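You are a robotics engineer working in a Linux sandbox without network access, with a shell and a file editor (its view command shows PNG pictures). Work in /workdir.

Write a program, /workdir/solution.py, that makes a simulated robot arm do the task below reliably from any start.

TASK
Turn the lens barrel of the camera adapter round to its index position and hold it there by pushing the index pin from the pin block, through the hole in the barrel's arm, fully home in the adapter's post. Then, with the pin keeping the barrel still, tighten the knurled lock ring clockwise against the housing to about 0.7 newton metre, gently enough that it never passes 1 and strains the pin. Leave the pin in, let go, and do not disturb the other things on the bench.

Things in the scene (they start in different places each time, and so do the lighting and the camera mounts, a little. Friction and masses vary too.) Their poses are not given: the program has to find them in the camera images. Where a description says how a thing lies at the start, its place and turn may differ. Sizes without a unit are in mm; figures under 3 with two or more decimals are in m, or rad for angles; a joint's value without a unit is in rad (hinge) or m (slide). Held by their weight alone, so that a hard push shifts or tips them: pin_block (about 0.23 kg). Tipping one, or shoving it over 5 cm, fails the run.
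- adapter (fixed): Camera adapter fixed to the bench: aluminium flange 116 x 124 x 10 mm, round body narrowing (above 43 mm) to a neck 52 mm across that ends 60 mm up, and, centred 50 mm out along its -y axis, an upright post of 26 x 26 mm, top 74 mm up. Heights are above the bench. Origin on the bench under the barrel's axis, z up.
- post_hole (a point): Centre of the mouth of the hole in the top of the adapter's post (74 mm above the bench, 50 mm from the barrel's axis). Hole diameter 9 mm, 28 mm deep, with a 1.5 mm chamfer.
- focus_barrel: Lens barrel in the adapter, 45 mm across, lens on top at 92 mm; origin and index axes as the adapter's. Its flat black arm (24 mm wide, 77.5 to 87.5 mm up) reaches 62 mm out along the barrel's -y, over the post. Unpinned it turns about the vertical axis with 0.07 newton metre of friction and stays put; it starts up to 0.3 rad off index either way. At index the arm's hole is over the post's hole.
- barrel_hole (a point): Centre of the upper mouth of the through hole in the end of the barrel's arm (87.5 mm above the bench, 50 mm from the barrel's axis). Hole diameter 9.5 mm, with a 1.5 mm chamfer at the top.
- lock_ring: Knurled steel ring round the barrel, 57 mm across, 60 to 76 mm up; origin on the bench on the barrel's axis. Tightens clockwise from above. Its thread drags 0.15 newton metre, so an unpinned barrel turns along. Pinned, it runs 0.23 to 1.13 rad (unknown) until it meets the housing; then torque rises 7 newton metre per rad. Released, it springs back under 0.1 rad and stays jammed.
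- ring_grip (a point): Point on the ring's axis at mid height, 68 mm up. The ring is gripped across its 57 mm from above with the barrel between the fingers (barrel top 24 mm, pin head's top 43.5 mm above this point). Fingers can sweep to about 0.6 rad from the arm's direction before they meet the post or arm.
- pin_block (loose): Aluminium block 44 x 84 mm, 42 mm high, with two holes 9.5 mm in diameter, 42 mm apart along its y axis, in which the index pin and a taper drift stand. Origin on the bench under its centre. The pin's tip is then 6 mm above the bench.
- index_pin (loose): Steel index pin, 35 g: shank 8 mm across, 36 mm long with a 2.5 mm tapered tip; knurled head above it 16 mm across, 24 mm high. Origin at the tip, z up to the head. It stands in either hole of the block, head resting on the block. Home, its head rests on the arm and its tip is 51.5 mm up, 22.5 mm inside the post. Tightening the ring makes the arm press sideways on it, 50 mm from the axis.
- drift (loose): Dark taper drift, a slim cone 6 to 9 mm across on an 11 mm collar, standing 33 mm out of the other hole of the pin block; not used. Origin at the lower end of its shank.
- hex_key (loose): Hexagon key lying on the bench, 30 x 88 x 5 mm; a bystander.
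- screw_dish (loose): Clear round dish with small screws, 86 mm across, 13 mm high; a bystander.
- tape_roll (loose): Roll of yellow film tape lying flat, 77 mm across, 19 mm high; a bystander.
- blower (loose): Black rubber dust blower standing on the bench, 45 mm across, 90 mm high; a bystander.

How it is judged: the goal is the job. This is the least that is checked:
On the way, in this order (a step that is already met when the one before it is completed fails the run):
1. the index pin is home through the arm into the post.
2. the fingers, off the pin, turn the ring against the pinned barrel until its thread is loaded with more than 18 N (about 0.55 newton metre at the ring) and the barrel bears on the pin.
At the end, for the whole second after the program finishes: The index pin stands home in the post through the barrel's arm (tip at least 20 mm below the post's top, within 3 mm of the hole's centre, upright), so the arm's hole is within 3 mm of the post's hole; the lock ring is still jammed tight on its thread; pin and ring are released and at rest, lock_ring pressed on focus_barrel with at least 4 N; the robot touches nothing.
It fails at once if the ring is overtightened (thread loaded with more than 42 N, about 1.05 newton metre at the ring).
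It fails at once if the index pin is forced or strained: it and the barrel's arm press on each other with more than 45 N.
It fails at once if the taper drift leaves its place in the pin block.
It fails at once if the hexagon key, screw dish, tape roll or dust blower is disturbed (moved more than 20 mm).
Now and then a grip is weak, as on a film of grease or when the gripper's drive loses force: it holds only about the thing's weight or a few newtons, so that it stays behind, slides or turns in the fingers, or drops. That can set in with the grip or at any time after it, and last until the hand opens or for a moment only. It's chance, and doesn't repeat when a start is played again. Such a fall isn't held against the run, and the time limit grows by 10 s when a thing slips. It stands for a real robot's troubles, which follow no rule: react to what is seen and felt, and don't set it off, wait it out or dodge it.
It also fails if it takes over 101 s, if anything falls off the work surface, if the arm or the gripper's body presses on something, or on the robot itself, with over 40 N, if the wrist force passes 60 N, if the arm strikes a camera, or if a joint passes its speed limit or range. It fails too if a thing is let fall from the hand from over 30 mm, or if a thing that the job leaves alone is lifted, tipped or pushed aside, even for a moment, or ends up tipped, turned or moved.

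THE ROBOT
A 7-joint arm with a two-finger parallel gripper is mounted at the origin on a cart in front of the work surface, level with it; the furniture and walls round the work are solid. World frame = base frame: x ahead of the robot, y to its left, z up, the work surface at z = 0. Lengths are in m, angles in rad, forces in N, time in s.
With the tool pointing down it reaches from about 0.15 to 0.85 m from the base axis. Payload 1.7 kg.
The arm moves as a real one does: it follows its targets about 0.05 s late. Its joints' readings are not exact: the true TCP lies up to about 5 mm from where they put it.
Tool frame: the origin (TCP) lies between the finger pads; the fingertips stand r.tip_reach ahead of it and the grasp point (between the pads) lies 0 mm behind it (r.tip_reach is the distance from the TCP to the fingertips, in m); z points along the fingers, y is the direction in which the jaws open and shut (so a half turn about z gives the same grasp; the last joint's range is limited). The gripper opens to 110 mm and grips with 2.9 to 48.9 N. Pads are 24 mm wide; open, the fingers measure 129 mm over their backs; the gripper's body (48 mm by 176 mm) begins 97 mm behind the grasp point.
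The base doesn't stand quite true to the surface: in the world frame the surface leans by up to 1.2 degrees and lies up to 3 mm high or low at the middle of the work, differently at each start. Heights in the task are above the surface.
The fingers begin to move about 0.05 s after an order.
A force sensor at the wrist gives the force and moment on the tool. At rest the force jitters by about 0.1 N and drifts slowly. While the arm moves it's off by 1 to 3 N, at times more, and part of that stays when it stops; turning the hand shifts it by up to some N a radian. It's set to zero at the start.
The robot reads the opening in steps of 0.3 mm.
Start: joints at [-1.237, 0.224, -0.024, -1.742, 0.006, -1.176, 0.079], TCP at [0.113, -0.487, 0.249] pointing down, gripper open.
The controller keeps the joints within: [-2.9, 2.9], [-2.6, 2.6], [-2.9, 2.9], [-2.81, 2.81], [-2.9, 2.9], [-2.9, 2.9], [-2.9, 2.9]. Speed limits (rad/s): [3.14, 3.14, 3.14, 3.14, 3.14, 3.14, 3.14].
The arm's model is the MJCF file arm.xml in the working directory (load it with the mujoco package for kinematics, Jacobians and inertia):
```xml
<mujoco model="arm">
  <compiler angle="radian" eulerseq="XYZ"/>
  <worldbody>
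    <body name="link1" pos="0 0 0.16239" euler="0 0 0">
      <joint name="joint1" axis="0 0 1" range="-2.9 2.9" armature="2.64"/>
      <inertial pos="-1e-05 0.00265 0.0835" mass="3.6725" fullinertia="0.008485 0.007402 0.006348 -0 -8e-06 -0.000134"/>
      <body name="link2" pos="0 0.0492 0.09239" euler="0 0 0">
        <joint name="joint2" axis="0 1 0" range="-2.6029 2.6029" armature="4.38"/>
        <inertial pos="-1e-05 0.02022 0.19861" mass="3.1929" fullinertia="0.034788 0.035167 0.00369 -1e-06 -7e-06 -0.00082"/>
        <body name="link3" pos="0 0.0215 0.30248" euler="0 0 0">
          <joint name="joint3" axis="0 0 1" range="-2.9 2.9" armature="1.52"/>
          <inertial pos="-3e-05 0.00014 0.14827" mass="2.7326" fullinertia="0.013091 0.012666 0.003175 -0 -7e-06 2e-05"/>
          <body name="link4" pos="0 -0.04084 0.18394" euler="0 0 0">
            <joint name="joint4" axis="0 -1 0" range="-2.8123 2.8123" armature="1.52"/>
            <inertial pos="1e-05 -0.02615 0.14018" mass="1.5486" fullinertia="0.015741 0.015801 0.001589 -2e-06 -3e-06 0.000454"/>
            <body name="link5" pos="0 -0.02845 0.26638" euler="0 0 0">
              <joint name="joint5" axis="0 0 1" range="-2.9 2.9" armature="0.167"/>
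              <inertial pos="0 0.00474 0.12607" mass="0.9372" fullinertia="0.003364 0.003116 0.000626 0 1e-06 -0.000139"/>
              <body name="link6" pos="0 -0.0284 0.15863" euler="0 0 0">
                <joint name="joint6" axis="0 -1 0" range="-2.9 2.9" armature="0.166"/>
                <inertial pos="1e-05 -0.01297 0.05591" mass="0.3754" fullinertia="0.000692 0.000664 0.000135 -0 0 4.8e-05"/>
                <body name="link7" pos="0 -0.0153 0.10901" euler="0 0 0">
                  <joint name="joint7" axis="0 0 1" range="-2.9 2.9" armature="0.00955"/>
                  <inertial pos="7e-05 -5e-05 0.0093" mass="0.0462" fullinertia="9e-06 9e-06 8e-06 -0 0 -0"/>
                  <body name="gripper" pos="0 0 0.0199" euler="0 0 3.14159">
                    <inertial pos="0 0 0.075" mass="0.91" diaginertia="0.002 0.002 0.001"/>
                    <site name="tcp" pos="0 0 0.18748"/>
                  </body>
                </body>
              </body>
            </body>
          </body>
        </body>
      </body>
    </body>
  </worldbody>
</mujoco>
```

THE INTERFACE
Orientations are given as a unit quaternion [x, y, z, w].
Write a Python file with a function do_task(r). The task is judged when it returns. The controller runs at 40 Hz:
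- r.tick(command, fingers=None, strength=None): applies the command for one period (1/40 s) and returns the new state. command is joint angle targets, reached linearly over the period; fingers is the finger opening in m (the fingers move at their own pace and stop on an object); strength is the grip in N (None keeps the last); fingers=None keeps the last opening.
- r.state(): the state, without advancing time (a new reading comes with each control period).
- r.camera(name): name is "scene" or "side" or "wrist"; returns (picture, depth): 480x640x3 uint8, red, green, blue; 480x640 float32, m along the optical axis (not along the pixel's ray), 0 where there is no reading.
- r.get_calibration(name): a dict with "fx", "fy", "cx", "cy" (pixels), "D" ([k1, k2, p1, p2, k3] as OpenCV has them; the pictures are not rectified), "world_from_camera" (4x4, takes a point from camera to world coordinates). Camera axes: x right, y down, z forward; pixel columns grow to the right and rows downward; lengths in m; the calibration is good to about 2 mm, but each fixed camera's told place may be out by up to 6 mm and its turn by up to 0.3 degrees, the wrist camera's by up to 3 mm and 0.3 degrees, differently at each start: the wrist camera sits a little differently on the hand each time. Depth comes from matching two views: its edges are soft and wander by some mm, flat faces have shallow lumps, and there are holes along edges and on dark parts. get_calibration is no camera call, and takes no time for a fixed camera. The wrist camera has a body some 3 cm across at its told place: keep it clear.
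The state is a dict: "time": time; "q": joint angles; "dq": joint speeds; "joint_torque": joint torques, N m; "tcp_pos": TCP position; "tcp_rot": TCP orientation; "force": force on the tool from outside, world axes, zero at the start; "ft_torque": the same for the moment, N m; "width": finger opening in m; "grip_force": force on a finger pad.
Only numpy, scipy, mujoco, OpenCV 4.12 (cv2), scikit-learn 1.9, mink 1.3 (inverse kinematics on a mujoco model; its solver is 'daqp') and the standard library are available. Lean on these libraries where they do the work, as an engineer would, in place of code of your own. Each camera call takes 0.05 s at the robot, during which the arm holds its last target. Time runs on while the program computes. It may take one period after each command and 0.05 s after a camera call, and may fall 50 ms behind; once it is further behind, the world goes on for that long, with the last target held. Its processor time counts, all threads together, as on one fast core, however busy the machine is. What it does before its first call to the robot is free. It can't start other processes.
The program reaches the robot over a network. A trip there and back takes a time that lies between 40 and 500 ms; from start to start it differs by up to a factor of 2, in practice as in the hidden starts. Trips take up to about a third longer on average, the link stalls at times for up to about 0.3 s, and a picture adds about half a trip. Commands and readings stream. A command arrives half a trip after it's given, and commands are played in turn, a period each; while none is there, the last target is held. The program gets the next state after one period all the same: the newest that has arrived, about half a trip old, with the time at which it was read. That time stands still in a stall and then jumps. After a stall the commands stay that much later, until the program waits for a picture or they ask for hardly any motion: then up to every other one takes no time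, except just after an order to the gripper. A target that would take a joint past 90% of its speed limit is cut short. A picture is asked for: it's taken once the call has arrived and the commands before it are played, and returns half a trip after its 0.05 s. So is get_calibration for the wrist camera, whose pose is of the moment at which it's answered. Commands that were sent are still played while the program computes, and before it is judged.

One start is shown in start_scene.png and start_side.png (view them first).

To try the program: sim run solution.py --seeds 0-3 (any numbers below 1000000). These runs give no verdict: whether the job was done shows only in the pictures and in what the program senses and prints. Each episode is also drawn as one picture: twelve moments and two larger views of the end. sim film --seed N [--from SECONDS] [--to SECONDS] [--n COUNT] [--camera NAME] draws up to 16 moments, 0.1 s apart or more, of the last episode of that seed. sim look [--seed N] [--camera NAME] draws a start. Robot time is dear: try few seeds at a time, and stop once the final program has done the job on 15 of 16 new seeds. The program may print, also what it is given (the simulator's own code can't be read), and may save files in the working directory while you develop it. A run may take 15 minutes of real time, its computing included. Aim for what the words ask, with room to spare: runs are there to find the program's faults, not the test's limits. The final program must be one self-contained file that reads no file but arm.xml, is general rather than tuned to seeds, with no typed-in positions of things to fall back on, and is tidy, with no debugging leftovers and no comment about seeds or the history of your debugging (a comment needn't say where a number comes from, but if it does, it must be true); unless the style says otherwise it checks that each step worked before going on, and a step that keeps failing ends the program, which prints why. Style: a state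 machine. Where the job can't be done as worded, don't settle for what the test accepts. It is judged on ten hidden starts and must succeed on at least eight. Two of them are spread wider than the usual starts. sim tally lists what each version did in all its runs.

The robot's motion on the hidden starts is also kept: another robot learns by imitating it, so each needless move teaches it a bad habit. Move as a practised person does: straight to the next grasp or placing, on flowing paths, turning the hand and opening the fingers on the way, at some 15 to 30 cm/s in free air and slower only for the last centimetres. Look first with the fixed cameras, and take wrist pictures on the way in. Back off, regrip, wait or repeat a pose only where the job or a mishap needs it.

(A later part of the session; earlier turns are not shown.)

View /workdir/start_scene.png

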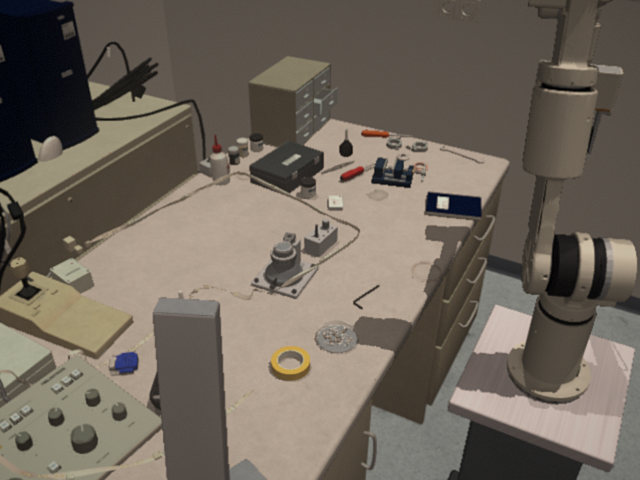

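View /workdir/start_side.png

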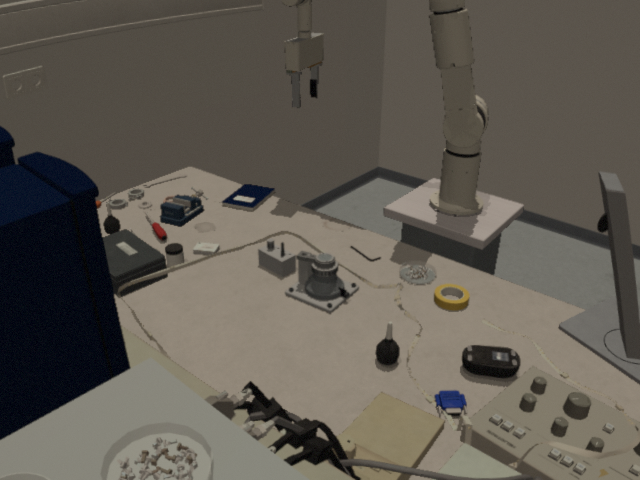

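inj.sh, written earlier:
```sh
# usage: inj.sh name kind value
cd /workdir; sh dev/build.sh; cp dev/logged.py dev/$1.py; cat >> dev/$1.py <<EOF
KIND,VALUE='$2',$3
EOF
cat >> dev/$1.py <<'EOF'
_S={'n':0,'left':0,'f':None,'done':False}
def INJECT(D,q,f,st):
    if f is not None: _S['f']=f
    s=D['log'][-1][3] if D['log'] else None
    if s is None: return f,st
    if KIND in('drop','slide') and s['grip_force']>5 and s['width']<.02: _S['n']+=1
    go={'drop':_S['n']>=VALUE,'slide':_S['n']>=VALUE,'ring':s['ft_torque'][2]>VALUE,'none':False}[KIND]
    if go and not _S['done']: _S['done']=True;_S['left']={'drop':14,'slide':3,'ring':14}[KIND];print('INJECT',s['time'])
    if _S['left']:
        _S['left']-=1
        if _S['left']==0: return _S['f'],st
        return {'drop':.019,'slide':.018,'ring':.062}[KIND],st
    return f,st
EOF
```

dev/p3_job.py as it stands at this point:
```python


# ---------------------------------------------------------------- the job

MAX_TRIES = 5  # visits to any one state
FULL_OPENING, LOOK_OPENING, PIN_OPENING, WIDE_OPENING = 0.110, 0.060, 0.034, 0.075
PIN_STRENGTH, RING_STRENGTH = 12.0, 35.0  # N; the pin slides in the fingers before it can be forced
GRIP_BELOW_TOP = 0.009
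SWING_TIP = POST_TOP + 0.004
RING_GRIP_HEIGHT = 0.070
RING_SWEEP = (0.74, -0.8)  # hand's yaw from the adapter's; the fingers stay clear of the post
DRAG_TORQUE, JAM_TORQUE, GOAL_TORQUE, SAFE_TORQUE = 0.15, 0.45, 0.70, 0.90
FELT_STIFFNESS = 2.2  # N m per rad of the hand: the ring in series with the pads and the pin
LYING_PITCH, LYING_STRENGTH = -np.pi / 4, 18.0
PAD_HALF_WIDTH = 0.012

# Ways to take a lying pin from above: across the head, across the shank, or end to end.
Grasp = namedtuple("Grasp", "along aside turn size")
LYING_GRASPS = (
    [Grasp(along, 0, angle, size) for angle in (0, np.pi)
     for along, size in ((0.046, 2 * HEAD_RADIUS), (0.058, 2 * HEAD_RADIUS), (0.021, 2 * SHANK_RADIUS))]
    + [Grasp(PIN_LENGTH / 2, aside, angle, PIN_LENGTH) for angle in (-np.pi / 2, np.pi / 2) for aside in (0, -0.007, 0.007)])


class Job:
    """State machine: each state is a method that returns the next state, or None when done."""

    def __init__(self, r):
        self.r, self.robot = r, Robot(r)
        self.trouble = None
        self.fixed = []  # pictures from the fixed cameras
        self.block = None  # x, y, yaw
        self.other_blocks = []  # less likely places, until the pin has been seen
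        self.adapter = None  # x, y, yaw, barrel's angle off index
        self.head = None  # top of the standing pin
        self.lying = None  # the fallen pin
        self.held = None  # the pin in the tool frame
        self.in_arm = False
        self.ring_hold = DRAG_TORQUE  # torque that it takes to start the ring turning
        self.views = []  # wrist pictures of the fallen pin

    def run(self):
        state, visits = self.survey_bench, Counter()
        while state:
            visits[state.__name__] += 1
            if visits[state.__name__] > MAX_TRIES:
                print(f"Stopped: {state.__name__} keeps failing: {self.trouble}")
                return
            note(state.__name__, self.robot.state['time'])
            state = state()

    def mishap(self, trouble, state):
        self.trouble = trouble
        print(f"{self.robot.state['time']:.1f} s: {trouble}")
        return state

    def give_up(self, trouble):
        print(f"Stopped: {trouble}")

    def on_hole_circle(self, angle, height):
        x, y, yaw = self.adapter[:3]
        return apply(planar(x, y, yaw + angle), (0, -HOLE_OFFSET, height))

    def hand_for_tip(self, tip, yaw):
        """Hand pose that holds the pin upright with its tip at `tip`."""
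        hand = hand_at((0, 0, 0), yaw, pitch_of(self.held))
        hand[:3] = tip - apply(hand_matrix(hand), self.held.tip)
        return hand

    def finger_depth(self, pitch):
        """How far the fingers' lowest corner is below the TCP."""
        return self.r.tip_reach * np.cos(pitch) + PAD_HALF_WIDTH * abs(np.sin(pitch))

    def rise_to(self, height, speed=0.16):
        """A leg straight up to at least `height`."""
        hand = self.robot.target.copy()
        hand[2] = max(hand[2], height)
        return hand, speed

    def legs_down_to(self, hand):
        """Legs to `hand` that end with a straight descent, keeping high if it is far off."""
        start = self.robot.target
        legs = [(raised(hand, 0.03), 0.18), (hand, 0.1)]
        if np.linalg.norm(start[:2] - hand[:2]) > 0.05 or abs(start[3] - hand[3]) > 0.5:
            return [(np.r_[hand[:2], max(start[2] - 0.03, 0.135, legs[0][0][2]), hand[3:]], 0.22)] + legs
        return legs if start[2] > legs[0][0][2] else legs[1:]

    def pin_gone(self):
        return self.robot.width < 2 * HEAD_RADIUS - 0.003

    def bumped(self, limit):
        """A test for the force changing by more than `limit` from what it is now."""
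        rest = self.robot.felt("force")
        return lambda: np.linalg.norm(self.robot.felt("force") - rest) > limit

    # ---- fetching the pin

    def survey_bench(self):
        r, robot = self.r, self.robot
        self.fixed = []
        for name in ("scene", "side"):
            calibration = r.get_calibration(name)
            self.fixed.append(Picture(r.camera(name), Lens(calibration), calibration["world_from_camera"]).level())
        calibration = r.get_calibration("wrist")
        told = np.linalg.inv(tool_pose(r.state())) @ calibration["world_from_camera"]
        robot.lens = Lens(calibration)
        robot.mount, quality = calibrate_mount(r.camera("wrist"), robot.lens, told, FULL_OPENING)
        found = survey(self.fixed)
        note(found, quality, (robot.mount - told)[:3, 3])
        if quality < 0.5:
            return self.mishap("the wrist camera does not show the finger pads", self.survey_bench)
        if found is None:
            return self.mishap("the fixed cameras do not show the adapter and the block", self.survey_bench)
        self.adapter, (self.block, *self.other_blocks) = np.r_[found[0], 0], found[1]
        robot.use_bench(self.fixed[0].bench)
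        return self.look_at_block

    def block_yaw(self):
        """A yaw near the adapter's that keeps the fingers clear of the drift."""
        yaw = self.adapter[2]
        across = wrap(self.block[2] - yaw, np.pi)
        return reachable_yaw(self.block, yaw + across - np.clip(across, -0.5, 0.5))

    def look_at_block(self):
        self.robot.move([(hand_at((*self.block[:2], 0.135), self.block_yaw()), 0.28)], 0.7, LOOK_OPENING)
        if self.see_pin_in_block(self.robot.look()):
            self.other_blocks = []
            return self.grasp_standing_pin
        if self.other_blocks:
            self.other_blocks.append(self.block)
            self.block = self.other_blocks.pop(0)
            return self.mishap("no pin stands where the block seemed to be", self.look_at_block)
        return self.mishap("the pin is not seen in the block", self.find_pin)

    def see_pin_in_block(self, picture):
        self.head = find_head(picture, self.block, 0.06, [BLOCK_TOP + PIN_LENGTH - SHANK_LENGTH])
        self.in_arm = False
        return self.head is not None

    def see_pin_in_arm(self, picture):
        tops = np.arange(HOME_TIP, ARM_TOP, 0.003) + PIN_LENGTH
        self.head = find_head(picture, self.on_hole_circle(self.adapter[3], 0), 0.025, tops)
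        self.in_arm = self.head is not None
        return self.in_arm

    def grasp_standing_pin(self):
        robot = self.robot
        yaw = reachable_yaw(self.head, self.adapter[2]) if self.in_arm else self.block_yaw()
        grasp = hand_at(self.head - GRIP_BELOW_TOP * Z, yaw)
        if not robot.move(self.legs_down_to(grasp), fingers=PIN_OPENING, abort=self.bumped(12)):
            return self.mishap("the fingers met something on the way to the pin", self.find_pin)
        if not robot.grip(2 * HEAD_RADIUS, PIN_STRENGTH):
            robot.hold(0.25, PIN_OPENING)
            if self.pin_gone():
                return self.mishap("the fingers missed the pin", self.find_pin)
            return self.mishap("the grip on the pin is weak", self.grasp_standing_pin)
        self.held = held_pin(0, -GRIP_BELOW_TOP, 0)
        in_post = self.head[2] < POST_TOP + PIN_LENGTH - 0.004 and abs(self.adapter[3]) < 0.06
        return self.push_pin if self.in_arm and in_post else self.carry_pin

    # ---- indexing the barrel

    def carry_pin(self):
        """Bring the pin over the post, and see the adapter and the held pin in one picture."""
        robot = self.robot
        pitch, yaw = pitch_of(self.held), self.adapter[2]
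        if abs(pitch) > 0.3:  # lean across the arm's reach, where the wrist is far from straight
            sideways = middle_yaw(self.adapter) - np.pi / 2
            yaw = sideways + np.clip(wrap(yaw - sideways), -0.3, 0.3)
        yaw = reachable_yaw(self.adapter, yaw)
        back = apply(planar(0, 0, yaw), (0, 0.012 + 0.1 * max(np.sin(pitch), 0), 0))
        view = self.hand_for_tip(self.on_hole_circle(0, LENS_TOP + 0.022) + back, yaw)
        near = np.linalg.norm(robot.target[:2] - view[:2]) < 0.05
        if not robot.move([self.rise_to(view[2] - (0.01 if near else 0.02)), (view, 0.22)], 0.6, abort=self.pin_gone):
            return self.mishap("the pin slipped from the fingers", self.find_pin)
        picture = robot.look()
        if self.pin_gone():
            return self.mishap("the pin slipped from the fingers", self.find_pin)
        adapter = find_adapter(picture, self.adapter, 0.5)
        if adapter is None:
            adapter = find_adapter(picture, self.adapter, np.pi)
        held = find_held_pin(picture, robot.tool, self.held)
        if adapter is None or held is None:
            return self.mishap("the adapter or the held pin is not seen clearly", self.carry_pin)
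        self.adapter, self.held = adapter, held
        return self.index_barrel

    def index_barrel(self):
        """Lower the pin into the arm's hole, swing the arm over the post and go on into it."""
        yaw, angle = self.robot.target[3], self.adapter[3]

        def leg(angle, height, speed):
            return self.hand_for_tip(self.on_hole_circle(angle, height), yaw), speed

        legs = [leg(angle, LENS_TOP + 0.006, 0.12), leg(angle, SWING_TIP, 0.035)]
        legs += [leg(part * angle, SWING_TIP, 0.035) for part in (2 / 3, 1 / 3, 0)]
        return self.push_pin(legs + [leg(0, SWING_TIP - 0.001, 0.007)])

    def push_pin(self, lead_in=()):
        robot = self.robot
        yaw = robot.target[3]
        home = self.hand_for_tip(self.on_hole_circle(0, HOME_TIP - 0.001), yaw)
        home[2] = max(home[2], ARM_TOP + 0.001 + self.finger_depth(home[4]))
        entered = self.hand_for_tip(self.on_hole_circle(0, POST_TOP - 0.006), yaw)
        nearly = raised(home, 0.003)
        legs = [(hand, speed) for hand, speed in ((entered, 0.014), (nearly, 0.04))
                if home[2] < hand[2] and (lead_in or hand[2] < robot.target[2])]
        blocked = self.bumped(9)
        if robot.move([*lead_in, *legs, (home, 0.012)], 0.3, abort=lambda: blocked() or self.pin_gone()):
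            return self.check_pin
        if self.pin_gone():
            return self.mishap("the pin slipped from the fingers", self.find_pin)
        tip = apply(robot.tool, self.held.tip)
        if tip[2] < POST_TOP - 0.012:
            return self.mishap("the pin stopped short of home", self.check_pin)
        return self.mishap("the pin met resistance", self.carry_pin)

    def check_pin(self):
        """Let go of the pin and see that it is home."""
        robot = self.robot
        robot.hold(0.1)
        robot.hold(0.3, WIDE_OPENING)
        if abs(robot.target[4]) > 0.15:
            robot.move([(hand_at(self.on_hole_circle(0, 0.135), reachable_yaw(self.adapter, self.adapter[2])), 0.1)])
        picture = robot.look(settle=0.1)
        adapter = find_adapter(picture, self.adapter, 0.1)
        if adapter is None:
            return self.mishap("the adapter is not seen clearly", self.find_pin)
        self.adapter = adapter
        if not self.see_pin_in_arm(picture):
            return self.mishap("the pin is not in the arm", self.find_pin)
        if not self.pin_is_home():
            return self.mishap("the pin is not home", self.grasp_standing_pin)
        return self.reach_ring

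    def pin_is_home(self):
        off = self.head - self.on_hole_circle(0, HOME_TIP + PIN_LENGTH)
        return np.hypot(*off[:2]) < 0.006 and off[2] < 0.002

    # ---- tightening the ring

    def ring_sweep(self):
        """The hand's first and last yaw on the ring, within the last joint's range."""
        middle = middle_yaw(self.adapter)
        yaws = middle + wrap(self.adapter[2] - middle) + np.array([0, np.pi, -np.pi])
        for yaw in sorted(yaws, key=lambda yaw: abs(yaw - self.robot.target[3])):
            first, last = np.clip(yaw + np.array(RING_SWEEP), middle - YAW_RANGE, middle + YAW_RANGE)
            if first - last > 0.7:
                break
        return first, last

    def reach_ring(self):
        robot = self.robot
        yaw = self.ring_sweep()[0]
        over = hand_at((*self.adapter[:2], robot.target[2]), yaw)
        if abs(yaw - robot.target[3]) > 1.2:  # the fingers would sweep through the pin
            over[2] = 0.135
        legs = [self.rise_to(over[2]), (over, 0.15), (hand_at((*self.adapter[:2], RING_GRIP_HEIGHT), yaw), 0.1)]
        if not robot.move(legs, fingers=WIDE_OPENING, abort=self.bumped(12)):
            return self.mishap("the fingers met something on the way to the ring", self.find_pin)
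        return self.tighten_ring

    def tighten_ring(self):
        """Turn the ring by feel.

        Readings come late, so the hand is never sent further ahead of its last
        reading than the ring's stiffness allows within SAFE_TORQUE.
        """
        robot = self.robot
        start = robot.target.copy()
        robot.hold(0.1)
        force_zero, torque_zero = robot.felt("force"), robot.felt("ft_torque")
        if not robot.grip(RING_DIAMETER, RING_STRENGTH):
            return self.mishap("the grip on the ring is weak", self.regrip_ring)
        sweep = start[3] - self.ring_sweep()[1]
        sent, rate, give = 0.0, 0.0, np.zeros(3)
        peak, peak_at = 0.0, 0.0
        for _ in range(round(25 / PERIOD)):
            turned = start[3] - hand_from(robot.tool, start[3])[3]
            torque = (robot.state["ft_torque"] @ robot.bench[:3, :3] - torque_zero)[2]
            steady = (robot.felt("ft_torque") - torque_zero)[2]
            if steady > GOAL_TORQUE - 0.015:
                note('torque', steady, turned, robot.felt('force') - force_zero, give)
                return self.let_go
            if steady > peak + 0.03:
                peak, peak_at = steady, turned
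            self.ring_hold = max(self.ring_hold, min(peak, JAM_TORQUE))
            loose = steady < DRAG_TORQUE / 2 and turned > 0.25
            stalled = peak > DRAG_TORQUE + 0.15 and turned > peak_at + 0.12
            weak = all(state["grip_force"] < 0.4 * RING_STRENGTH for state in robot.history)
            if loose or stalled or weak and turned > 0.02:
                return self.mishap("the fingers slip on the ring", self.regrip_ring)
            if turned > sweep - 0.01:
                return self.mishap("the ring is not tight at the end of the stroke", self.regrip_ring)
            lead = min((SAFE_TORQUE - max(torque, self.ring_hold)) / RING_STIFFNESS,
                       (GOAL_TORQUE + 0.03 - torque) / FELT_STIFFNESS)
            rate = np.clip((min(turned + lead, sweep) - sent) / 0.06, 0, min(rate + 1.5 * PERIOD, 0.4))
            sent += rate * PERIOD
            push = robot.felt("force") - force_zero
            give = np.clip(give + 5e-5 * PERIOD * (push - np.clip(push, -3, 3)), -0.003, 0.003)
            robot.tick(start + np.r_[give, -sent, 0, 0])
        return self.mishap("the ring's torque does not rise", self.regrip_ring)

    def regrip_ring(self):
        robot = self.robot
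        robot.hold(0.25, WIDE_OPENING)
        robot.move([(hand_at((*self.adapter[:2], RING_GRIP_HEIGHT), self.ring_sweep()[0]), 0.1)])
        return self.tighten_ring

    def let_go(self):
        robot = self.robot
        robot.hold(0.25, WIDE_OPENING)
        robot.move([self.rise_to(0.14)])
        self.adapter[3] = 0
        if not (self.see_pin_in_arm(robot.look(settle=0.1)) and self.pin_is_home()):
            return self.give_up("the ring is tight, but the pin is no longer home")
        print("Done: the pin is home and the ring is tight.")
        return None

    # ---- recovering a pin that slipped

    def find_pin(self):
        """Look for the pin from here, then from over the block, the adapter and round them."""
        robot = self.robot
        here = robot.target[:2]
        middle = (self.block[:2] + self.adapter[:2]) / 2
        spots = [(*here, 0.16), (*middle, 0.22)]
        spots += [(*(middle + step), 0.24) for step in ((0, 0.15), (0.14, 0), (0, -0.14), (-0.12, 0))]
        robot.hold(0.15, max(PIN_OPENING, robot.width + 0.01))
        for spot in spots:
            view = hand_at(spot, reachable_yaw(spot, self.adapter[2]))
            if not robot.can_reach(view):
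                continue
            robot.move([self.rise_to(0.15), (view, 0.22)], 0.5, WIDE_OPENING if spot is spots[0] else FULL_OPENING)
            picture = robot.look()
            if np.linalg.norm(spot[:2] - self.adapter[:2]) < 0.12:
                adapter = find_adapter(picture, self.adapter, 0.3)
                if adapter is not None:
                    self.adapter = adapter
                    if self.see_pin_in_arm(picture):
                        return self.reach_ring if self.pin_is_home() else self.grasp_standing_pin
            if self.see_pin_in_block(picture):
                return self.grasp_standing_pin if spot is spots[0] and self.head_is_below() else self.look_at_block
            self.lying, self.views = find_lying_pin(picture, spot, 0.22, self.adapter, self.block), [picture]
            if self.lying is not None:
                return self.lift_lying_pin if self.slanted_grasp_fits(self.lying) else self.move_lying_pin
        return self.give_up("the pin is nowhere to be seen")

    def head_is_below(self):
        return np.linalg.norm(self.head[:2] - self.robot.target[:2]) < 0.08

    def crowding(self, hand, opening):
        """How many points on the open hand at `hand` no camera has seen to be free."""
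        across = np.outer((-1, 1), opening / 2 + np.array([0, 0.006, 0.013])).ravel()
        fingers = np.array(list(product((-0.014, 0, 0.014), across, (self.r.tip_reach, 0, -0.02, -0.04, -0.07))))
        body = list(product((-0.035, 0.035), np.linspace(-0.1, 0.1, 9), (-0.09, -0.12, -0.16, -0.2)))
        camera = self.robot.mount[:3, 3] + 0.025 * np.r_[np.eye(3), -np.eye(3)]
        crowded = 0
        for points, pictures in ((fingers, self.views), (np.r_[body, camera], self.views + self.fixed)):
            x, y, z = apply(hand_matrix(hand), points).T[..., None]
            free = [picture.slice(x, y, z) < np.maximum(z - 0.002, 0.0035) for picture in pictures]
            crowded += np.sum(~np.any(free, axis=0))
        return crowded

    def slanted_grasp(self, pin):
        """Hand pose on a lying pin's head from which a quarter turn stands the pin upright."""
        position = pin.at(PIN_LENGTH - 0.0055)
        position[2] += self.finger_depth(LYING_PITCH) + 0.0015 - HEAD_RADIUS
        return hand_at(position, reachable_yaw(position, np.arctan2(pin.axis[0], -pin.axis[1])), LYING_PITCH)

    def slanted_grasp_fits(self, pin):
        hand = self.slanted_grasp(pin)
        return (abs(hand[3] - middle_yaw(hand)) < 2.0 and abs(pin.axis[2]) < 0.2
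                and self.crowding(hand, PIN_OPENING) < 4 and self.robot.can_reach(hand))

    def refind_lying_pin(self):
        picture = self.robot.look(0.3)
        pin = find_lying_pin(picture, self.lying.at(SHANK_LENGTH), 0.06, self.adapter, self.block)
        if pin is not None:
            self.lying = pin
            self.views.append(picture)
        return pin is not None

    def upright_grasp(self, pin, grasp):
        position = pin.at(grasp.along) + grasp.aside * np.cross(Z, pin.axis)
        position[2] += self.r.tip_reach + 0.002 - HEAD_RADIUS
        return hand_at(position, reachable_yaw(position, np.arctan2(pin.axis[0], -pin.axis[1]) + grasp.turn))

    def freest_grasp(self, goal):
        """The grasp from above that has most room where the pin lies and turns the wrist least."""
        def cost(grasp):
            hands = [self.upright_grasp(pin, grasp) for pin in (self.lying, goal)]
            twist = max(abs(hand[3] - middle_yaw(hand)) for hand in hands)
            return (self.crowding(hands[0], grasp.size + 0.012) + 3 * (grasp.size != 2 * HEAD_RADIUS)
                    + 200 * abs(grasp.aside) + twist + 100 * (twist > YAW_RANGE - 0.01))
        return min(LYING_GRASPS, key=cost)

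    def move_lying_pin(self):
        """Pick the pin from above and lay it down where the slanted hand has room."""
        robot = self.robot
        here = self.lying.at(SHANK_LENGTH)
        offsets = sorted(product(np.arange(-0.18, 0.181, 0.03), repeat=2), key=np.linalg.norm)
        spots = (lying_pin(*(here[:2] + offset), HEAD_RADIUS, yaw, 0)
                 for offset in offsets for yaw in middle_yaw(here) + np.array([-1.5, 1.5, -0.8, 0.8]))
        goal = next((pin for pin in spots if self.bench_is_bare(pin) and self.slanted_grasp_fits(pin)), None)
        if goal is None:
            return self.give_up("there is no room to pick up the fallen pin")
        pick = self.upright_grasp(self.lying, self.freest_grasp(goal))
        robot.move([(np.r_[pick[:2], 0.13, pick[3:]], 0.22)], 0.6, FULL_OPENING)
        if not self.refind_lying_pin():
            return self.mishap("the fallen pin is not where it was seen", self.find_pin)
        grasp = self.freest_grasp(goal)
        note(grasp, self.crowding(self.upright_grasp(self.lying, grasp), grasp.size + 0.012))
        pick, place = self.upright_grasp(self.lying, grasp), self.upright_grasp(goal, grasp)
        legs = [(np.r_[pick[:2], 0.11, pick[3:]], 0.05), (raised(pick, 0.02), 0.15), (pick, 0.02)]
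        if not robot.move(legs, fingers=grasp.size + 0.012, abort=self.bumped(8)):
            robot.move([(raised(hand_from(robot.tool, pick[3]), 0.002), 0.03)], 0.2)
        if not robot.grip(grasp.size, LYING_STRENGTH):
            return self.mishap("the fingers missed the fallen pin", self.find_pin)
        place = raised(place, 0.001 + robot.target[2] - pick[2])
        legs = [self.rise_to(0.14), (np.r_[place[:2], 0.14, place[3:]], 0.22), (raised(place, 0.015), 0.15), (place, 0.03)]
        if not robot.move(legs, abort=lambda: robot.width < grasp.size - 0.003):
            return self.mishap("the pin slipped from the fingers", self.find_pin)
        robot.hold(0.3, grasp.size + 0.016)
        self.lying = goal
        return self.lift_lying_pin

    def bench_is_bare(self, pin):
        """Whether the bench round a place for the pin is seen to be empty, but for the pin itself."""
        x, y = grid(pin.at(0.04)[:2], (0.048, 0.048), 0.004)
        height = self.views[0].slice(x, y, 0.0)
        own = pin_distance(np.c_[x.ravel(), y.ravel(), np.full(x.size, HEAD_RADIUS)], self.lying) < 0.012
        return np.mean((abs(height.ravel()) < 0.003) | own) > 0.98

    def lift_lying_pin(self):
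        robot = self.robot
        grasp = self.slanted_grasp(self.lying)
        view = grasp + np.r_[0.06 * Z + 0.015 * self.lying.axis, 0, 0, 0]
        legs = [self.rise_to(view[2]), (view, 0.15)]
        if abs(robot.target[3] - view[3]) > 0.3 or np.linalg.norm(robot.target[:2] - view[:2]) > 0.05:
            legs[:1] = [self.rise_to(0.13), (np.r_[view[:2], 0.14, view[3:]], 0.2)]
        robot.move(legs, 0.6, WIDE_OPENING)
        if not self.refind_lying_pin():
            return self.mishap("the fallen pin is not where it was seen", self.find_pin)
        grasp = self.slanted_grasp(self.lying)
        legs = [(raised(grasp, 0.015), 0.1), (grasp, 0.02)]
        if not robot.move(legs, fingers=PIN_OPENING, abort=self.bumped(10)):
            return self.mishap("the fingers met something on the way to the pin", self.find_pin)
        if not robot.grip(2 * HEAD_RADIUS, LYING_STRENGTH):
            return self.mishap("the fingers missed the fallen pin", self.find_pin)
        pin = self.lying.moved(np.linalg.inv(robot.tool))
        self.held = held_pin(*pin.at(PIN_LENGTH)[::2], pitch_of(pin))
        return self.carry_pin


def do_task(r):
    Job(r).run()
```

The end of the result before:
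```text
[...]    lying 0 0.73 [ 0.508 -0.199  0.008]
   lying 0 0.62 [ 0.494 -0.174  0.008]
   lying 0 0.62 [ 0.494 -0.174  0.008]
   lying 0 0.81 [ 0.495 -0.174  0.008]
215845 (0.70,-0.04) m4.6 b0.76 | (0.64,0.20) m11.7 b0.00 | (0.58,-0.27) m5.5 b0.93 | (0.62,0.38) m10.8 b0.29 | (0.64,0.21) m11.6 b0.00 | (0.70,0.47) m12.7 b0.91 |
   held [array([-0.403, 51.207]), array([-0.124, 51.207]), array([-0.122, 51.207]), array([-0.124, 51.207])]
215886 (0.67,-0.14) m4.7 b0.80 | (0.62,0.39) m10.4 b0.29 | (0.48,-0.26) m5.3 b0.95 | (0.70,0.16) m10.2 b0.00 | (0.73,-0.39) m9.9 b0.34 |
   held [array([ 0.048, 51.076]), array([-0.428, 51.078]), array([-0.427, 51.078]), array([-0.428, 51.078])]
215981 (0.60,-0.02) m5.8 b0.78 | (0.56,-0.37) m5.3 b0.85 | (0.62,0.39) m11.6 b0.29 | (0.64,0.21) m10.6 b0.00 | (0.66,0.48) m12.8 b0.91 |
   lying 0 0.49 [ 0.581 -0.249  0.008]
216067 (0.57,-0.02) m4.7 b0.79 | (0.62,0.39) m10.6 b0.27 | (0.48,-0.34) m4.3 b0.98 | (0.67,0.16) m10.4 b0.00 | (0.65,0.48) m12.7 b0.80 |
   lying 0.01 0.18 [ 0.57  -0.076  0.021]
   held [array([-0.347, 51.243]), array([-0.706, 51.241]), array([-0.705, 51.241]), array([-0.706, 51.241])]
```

```bash
cd /workdir; python - <<'E'
s=open('dev/p3_job.py').read()
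s=s.replace('''                note('torque', steady, turned, robot.felt('force') - force_zero, give)
''','''                note('torque', steady, turned, robot.felt('force') - force_zero, give)
                self.torque = steady
''').replace('''print("Done: the pin is home and the ring is tight.")''','''depth = POST_TOP + PIN_LENGTH - self.head[2]
        print(f"Done: the pin is {depth * 1e3:.1f} mm inside the post and the ring took {self.torque:.2f} N m.")''')
s=s.replace("        self.ring_hold = DRAG","        self.torque = 0.0\n        self.ring_hold = DRAG")
open('dev/p3_job.py','w').write(s)
E
sh dev/inj.sh i1 none 0; cat >> dev/i1.py <<'E'
_ib=Job.index_barrel
def index_barrel(self):
    if getattr(self,'once',0): return _ib(self)
    self.once=1;yaw,a=self.robot.target[3],self.adapter[3]
    self.robot.move([(self.hand_for_tip(self.on_hole_circle(a,h),yaw),v) for h,v in((.098,.12),(.078,.035))],.3)
    return self.check_pin
Job.index_barrel=index_barrel
E
sh dev/inj.sh i2 drop 6; sh dev/inj.sh i4 drop 58
sh dev/inj.sh i3 none 0; cat >> dev/i3.py <<'E'
def INJECT(D,q,f,st):
    s=D['log'][-1][3] if D['log'] else None
    if s and s['ft_torque'][2]>.3 and not _S['done']: _S['done']=True;print('INJECT',s['time']);return f,3.
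    return f,st
E
for i in 1 2 3 4; do sim run dev/i$i.py --seeds $((i+15)) | cut -c1-200 | grep -v 'lying 0.* 0\.[01][0-9]* \[\|cand'; done
```

```text
seed 16: ran (24.81 s, 0.83 s of it while the program computed)
  peaks (forces smoothed over 0.04 s; joint_speed as a share of its limit): {'wrist_N': 13.25, 'joint_speed': 0.34}
  printed:
    survey_bench 0.0
    (array([ 0.648 , -0.192 , -0.1963]), [array([ 0.4   , -0.292 ,  0.3927]), array([0.692 , 0.148 , 1.9635])]) 1.0 [0.0017 0.0006 0.0018]
    look_at_block 0.0
    head [ 0.4037 -0.3144] 0.066 0.8964
    grasp_standing_pin 4.325
    carry_pin 5.7333
    adapter [ 0.6418 -0.1938 -0.1268  0.1922] 0.7819 64
    held [-0.0003 -0.0087  0.0115] 0.8789 2277
    held [ 0.0003 -0.0087  0.    ]
    index_barrel 8.575
    check_pin 9.7417
    adapter [ 0.6417 -0.1938 -0.1275  0.1826] 0.7104 89
    head [ 0.6451 -0.2436] 0.1338 0.9534
    10.6 s: the pin is not home
    grasp_standing_pin 10.6333
    carry_pin 11.65
    adapter [ 0.6415 -0.1938 -0.127   0.1906] 0.7652 74
    held [-0.0004 -0.0088  0.0091] 0.8574 2242
    held [-0.0001 -0.0088  0.    ]
    index_barrel 13.0667
    check_pin 15.8667
    adapter [ 0.6416 -0.1939 -0.1255  0.0026] 0.8002 81
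    head [ 0.6355 -0.2438] 0.1115 0.9119
    reach_ring 16.7583
    tighten_ring 18.1833
    torque 0.6912 0.6457 [  5.6712  -0.1334 -10.2938] [ 0.0002  0.     -0.0009]
    let_go 21.8
    head [ 0.633  -0.2431] 0.1118 0.8756
    Done: the pin is 22.2 mm inside the post and the ring took 0.69 N m.
    data/run_216236_2437.pkl
seed 16 drawn, picture: /workdir/pics/film_30_16.png
1 run
seed 17: ran (25.91 s, 0.75 s of it while the program computed)
  peaks (forces smoothed over 0.04 s; joint_speed as a share of its limit): {'wrist_N': 12.28, 'joint_speed': 0.34}
  printed:
    survey_bench 0.0
    (array([ 0.608 , -0.144 , -0.1963]), [array([ 0.504, -0.296,  0.   ]), array([ 0.76  , -0.348 ,  2.5525])]) 0.9929 [-0.0015  0.0006  0.0021]
    look_at_block 0.0
    head [ 0.4953 -0.3208] 0.0659 0.8187
    grasp_standing_pin 4.65
    carry_pin 6.1417
    INJECT 6.25
    7.3 s: the pin slipped from the fingers
    find_pin 7.2667
    head [ 0.4956 -0.3205] 0.066 0.8031
    grasp_standing_pin 8.5583
    carry_pin 10.1833
    adapter [ 0.6014 -0.1499 -0.1106 -0.1564] 0.8664 76
    held [-0.0004 -0.0086 -0.0077] 0.8857 2240
    held [ 0.0002 -0.0086  0.    ]
    index_barrel 12.6333
    check_pin 15.475
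    adapter [ 0.6013 -0.1497 -0.1106 -0.011 ] 0.7667 105
    head [ 0.5959 -0.2015] 0.1112 0.9067
    reach_ring 16.3583
    tighten_ring 17.85
    torque 0.6883 1.0889 [ 6.1187  0.7811 -9.7116] [ 0.0002  0.     -0.0011]
    let_go 22.9
    head [ 0.5933 -0.1995] 0.1116 0.943
    Done: the pin is 22.4 mm inside the post and the ring took 0.69 N m.
    data/run_216271_2458.pkl
seed 17 drawn, picture: /workdir/pics/film_31_17.png
1 run
seed 18: ran (22.92 s, 0.77 s of it while the program computed)
  peaks (forces smoothed over 0.04 s; joint_speed as a share of its limit): {'wrist_N': 11.27, 'joint_speed': 0.38}
  printed:
    survey_bench 0.0
    (array([ 0.62  , -0.104 , -0.3927]), [array([ 0.508 , -0.236 ,  0.1963]), array([0.636 , 0.484 , 1.3744])]) 0.9857 [ 0.002  -0.0006  0.0023]
    look_at_block 0.0
    head [ 0.5185 -0.266 ] 0.066 0.8808
    grasp_standing_pin 4.675
    carry_pin 6.1333
    adapter [ 0.6245 -0.1042 -0.3401  0.2229] 0.7534 84
    held [-0.0009 -0.0084  0.0085] 0.878 2360
    held [-0.0002 -0.0084  0.    ]
    index_barrel 8.5167
    check_pin 11.4083
    adapter [ 0.6244 -0.1041 -0.3397 -0.0068] 0.8035 94
    head [ 0.6074 -0.1526] 0.1112 0.9326
    reach_ring 12.2333
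    tighten_ring 13.7167
    INJECT 16.525
    16.9 s: the fingers slip on the ring
    regrip_ring 16.8667
    tighten_ring 18.2167
    torque 0.6881 0.1742 [ 6.0387  1.5789 -4.523 ] [ 0.0001  0.     -0.0001]
    let_go 19.9833
    head [ 0.6062 -0.1499] 0.1116 0.8549
    Done: the pin is 22.4 mm inside the post and the ring took 0.69 N m.
    data/run_216298_2479.pkl
seed 18 drawn, picture: /workdir/pics/film_32_18.png
1 run
seed 19: ran (44.64 s, 1.32 s of it while the program computed)
  peaks (forces smoothed over 0.04 s; joint_speed as a share of its limit): {'wrist_N': 10.28, 'joint_speed': 0.42}
  printed:
    survey_bench 0.0
    (array([ 0.68  , -0.044 , -0.3927]), [array([ 0.388 , -0.196 ,  2.9452]), array([0.688 , 0.12  , 2.3562])]) 0.9857 [0.0013 0.0015 0.0004]
    look_at_block 0.0
    head [ 0.3856 -0.2206] 0.0659 0.8342
    grasp_standing_pin 4.4833
    carry_pin 5.9417
    INJECT 7.3833
    8.3 s: the pin slipped from the fingers
    find_pin 8.3
    adapter [ 0.6778 -0.049  -0.3576  0.1907] 0.7225 117
    lying 0 0.8559 0.9815 [ 0.5686 -0.1266  0.0079] [0.8964 0.4431 0.0088]
    move_lying_pin 9.4333
    lying 0 0.7518 1.0 [ 0.5689 -0.1261  0.0078] [0.8963 0.4434 0.0056]
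    Grasp(along=0.058, aside=0, turn=0, size=0.016) 0
    lift_lying_pin 19.3167
    lying 0 0.7136 0.963 [ 0.7485 -0.1866  0.008 ] [0.2768 0.9607 0.0221]
    carry_pin 23.9333
    adapter [ 0.6779 -0.0474 -0.354   0.1914] 0.7755 52
    held [0.0127 0.0038 0.8015] 0.8354 1896
    held [0.0131 0.0041 0.7619]
    index_barrel 30.225
    check_pin 33.5
    adapter [ 0.6778 -0.0482 -0.3577  0.014 ] 0.8332 115
    head [ 0.6608 -0.0952] 0.1116 0.8912
    reach_ring 35.5833
    tighten_ring 37.3333
    torque 0.6862 0.9849 [ 5.9245 -0.5832 -7.8532] [ 0.0001  0.     -0.0003]
    let_go 41.6417
    head [ 0.6578 -0.0951] 0.1119 0.9223
    Done: the pin is 22.1 mm inside the post and the ring took 0.69 N m.
    data/run_216342_2501.pkl
seed 19 drawn, picture: /workdir/pics/film_33_19.png
1 run
```

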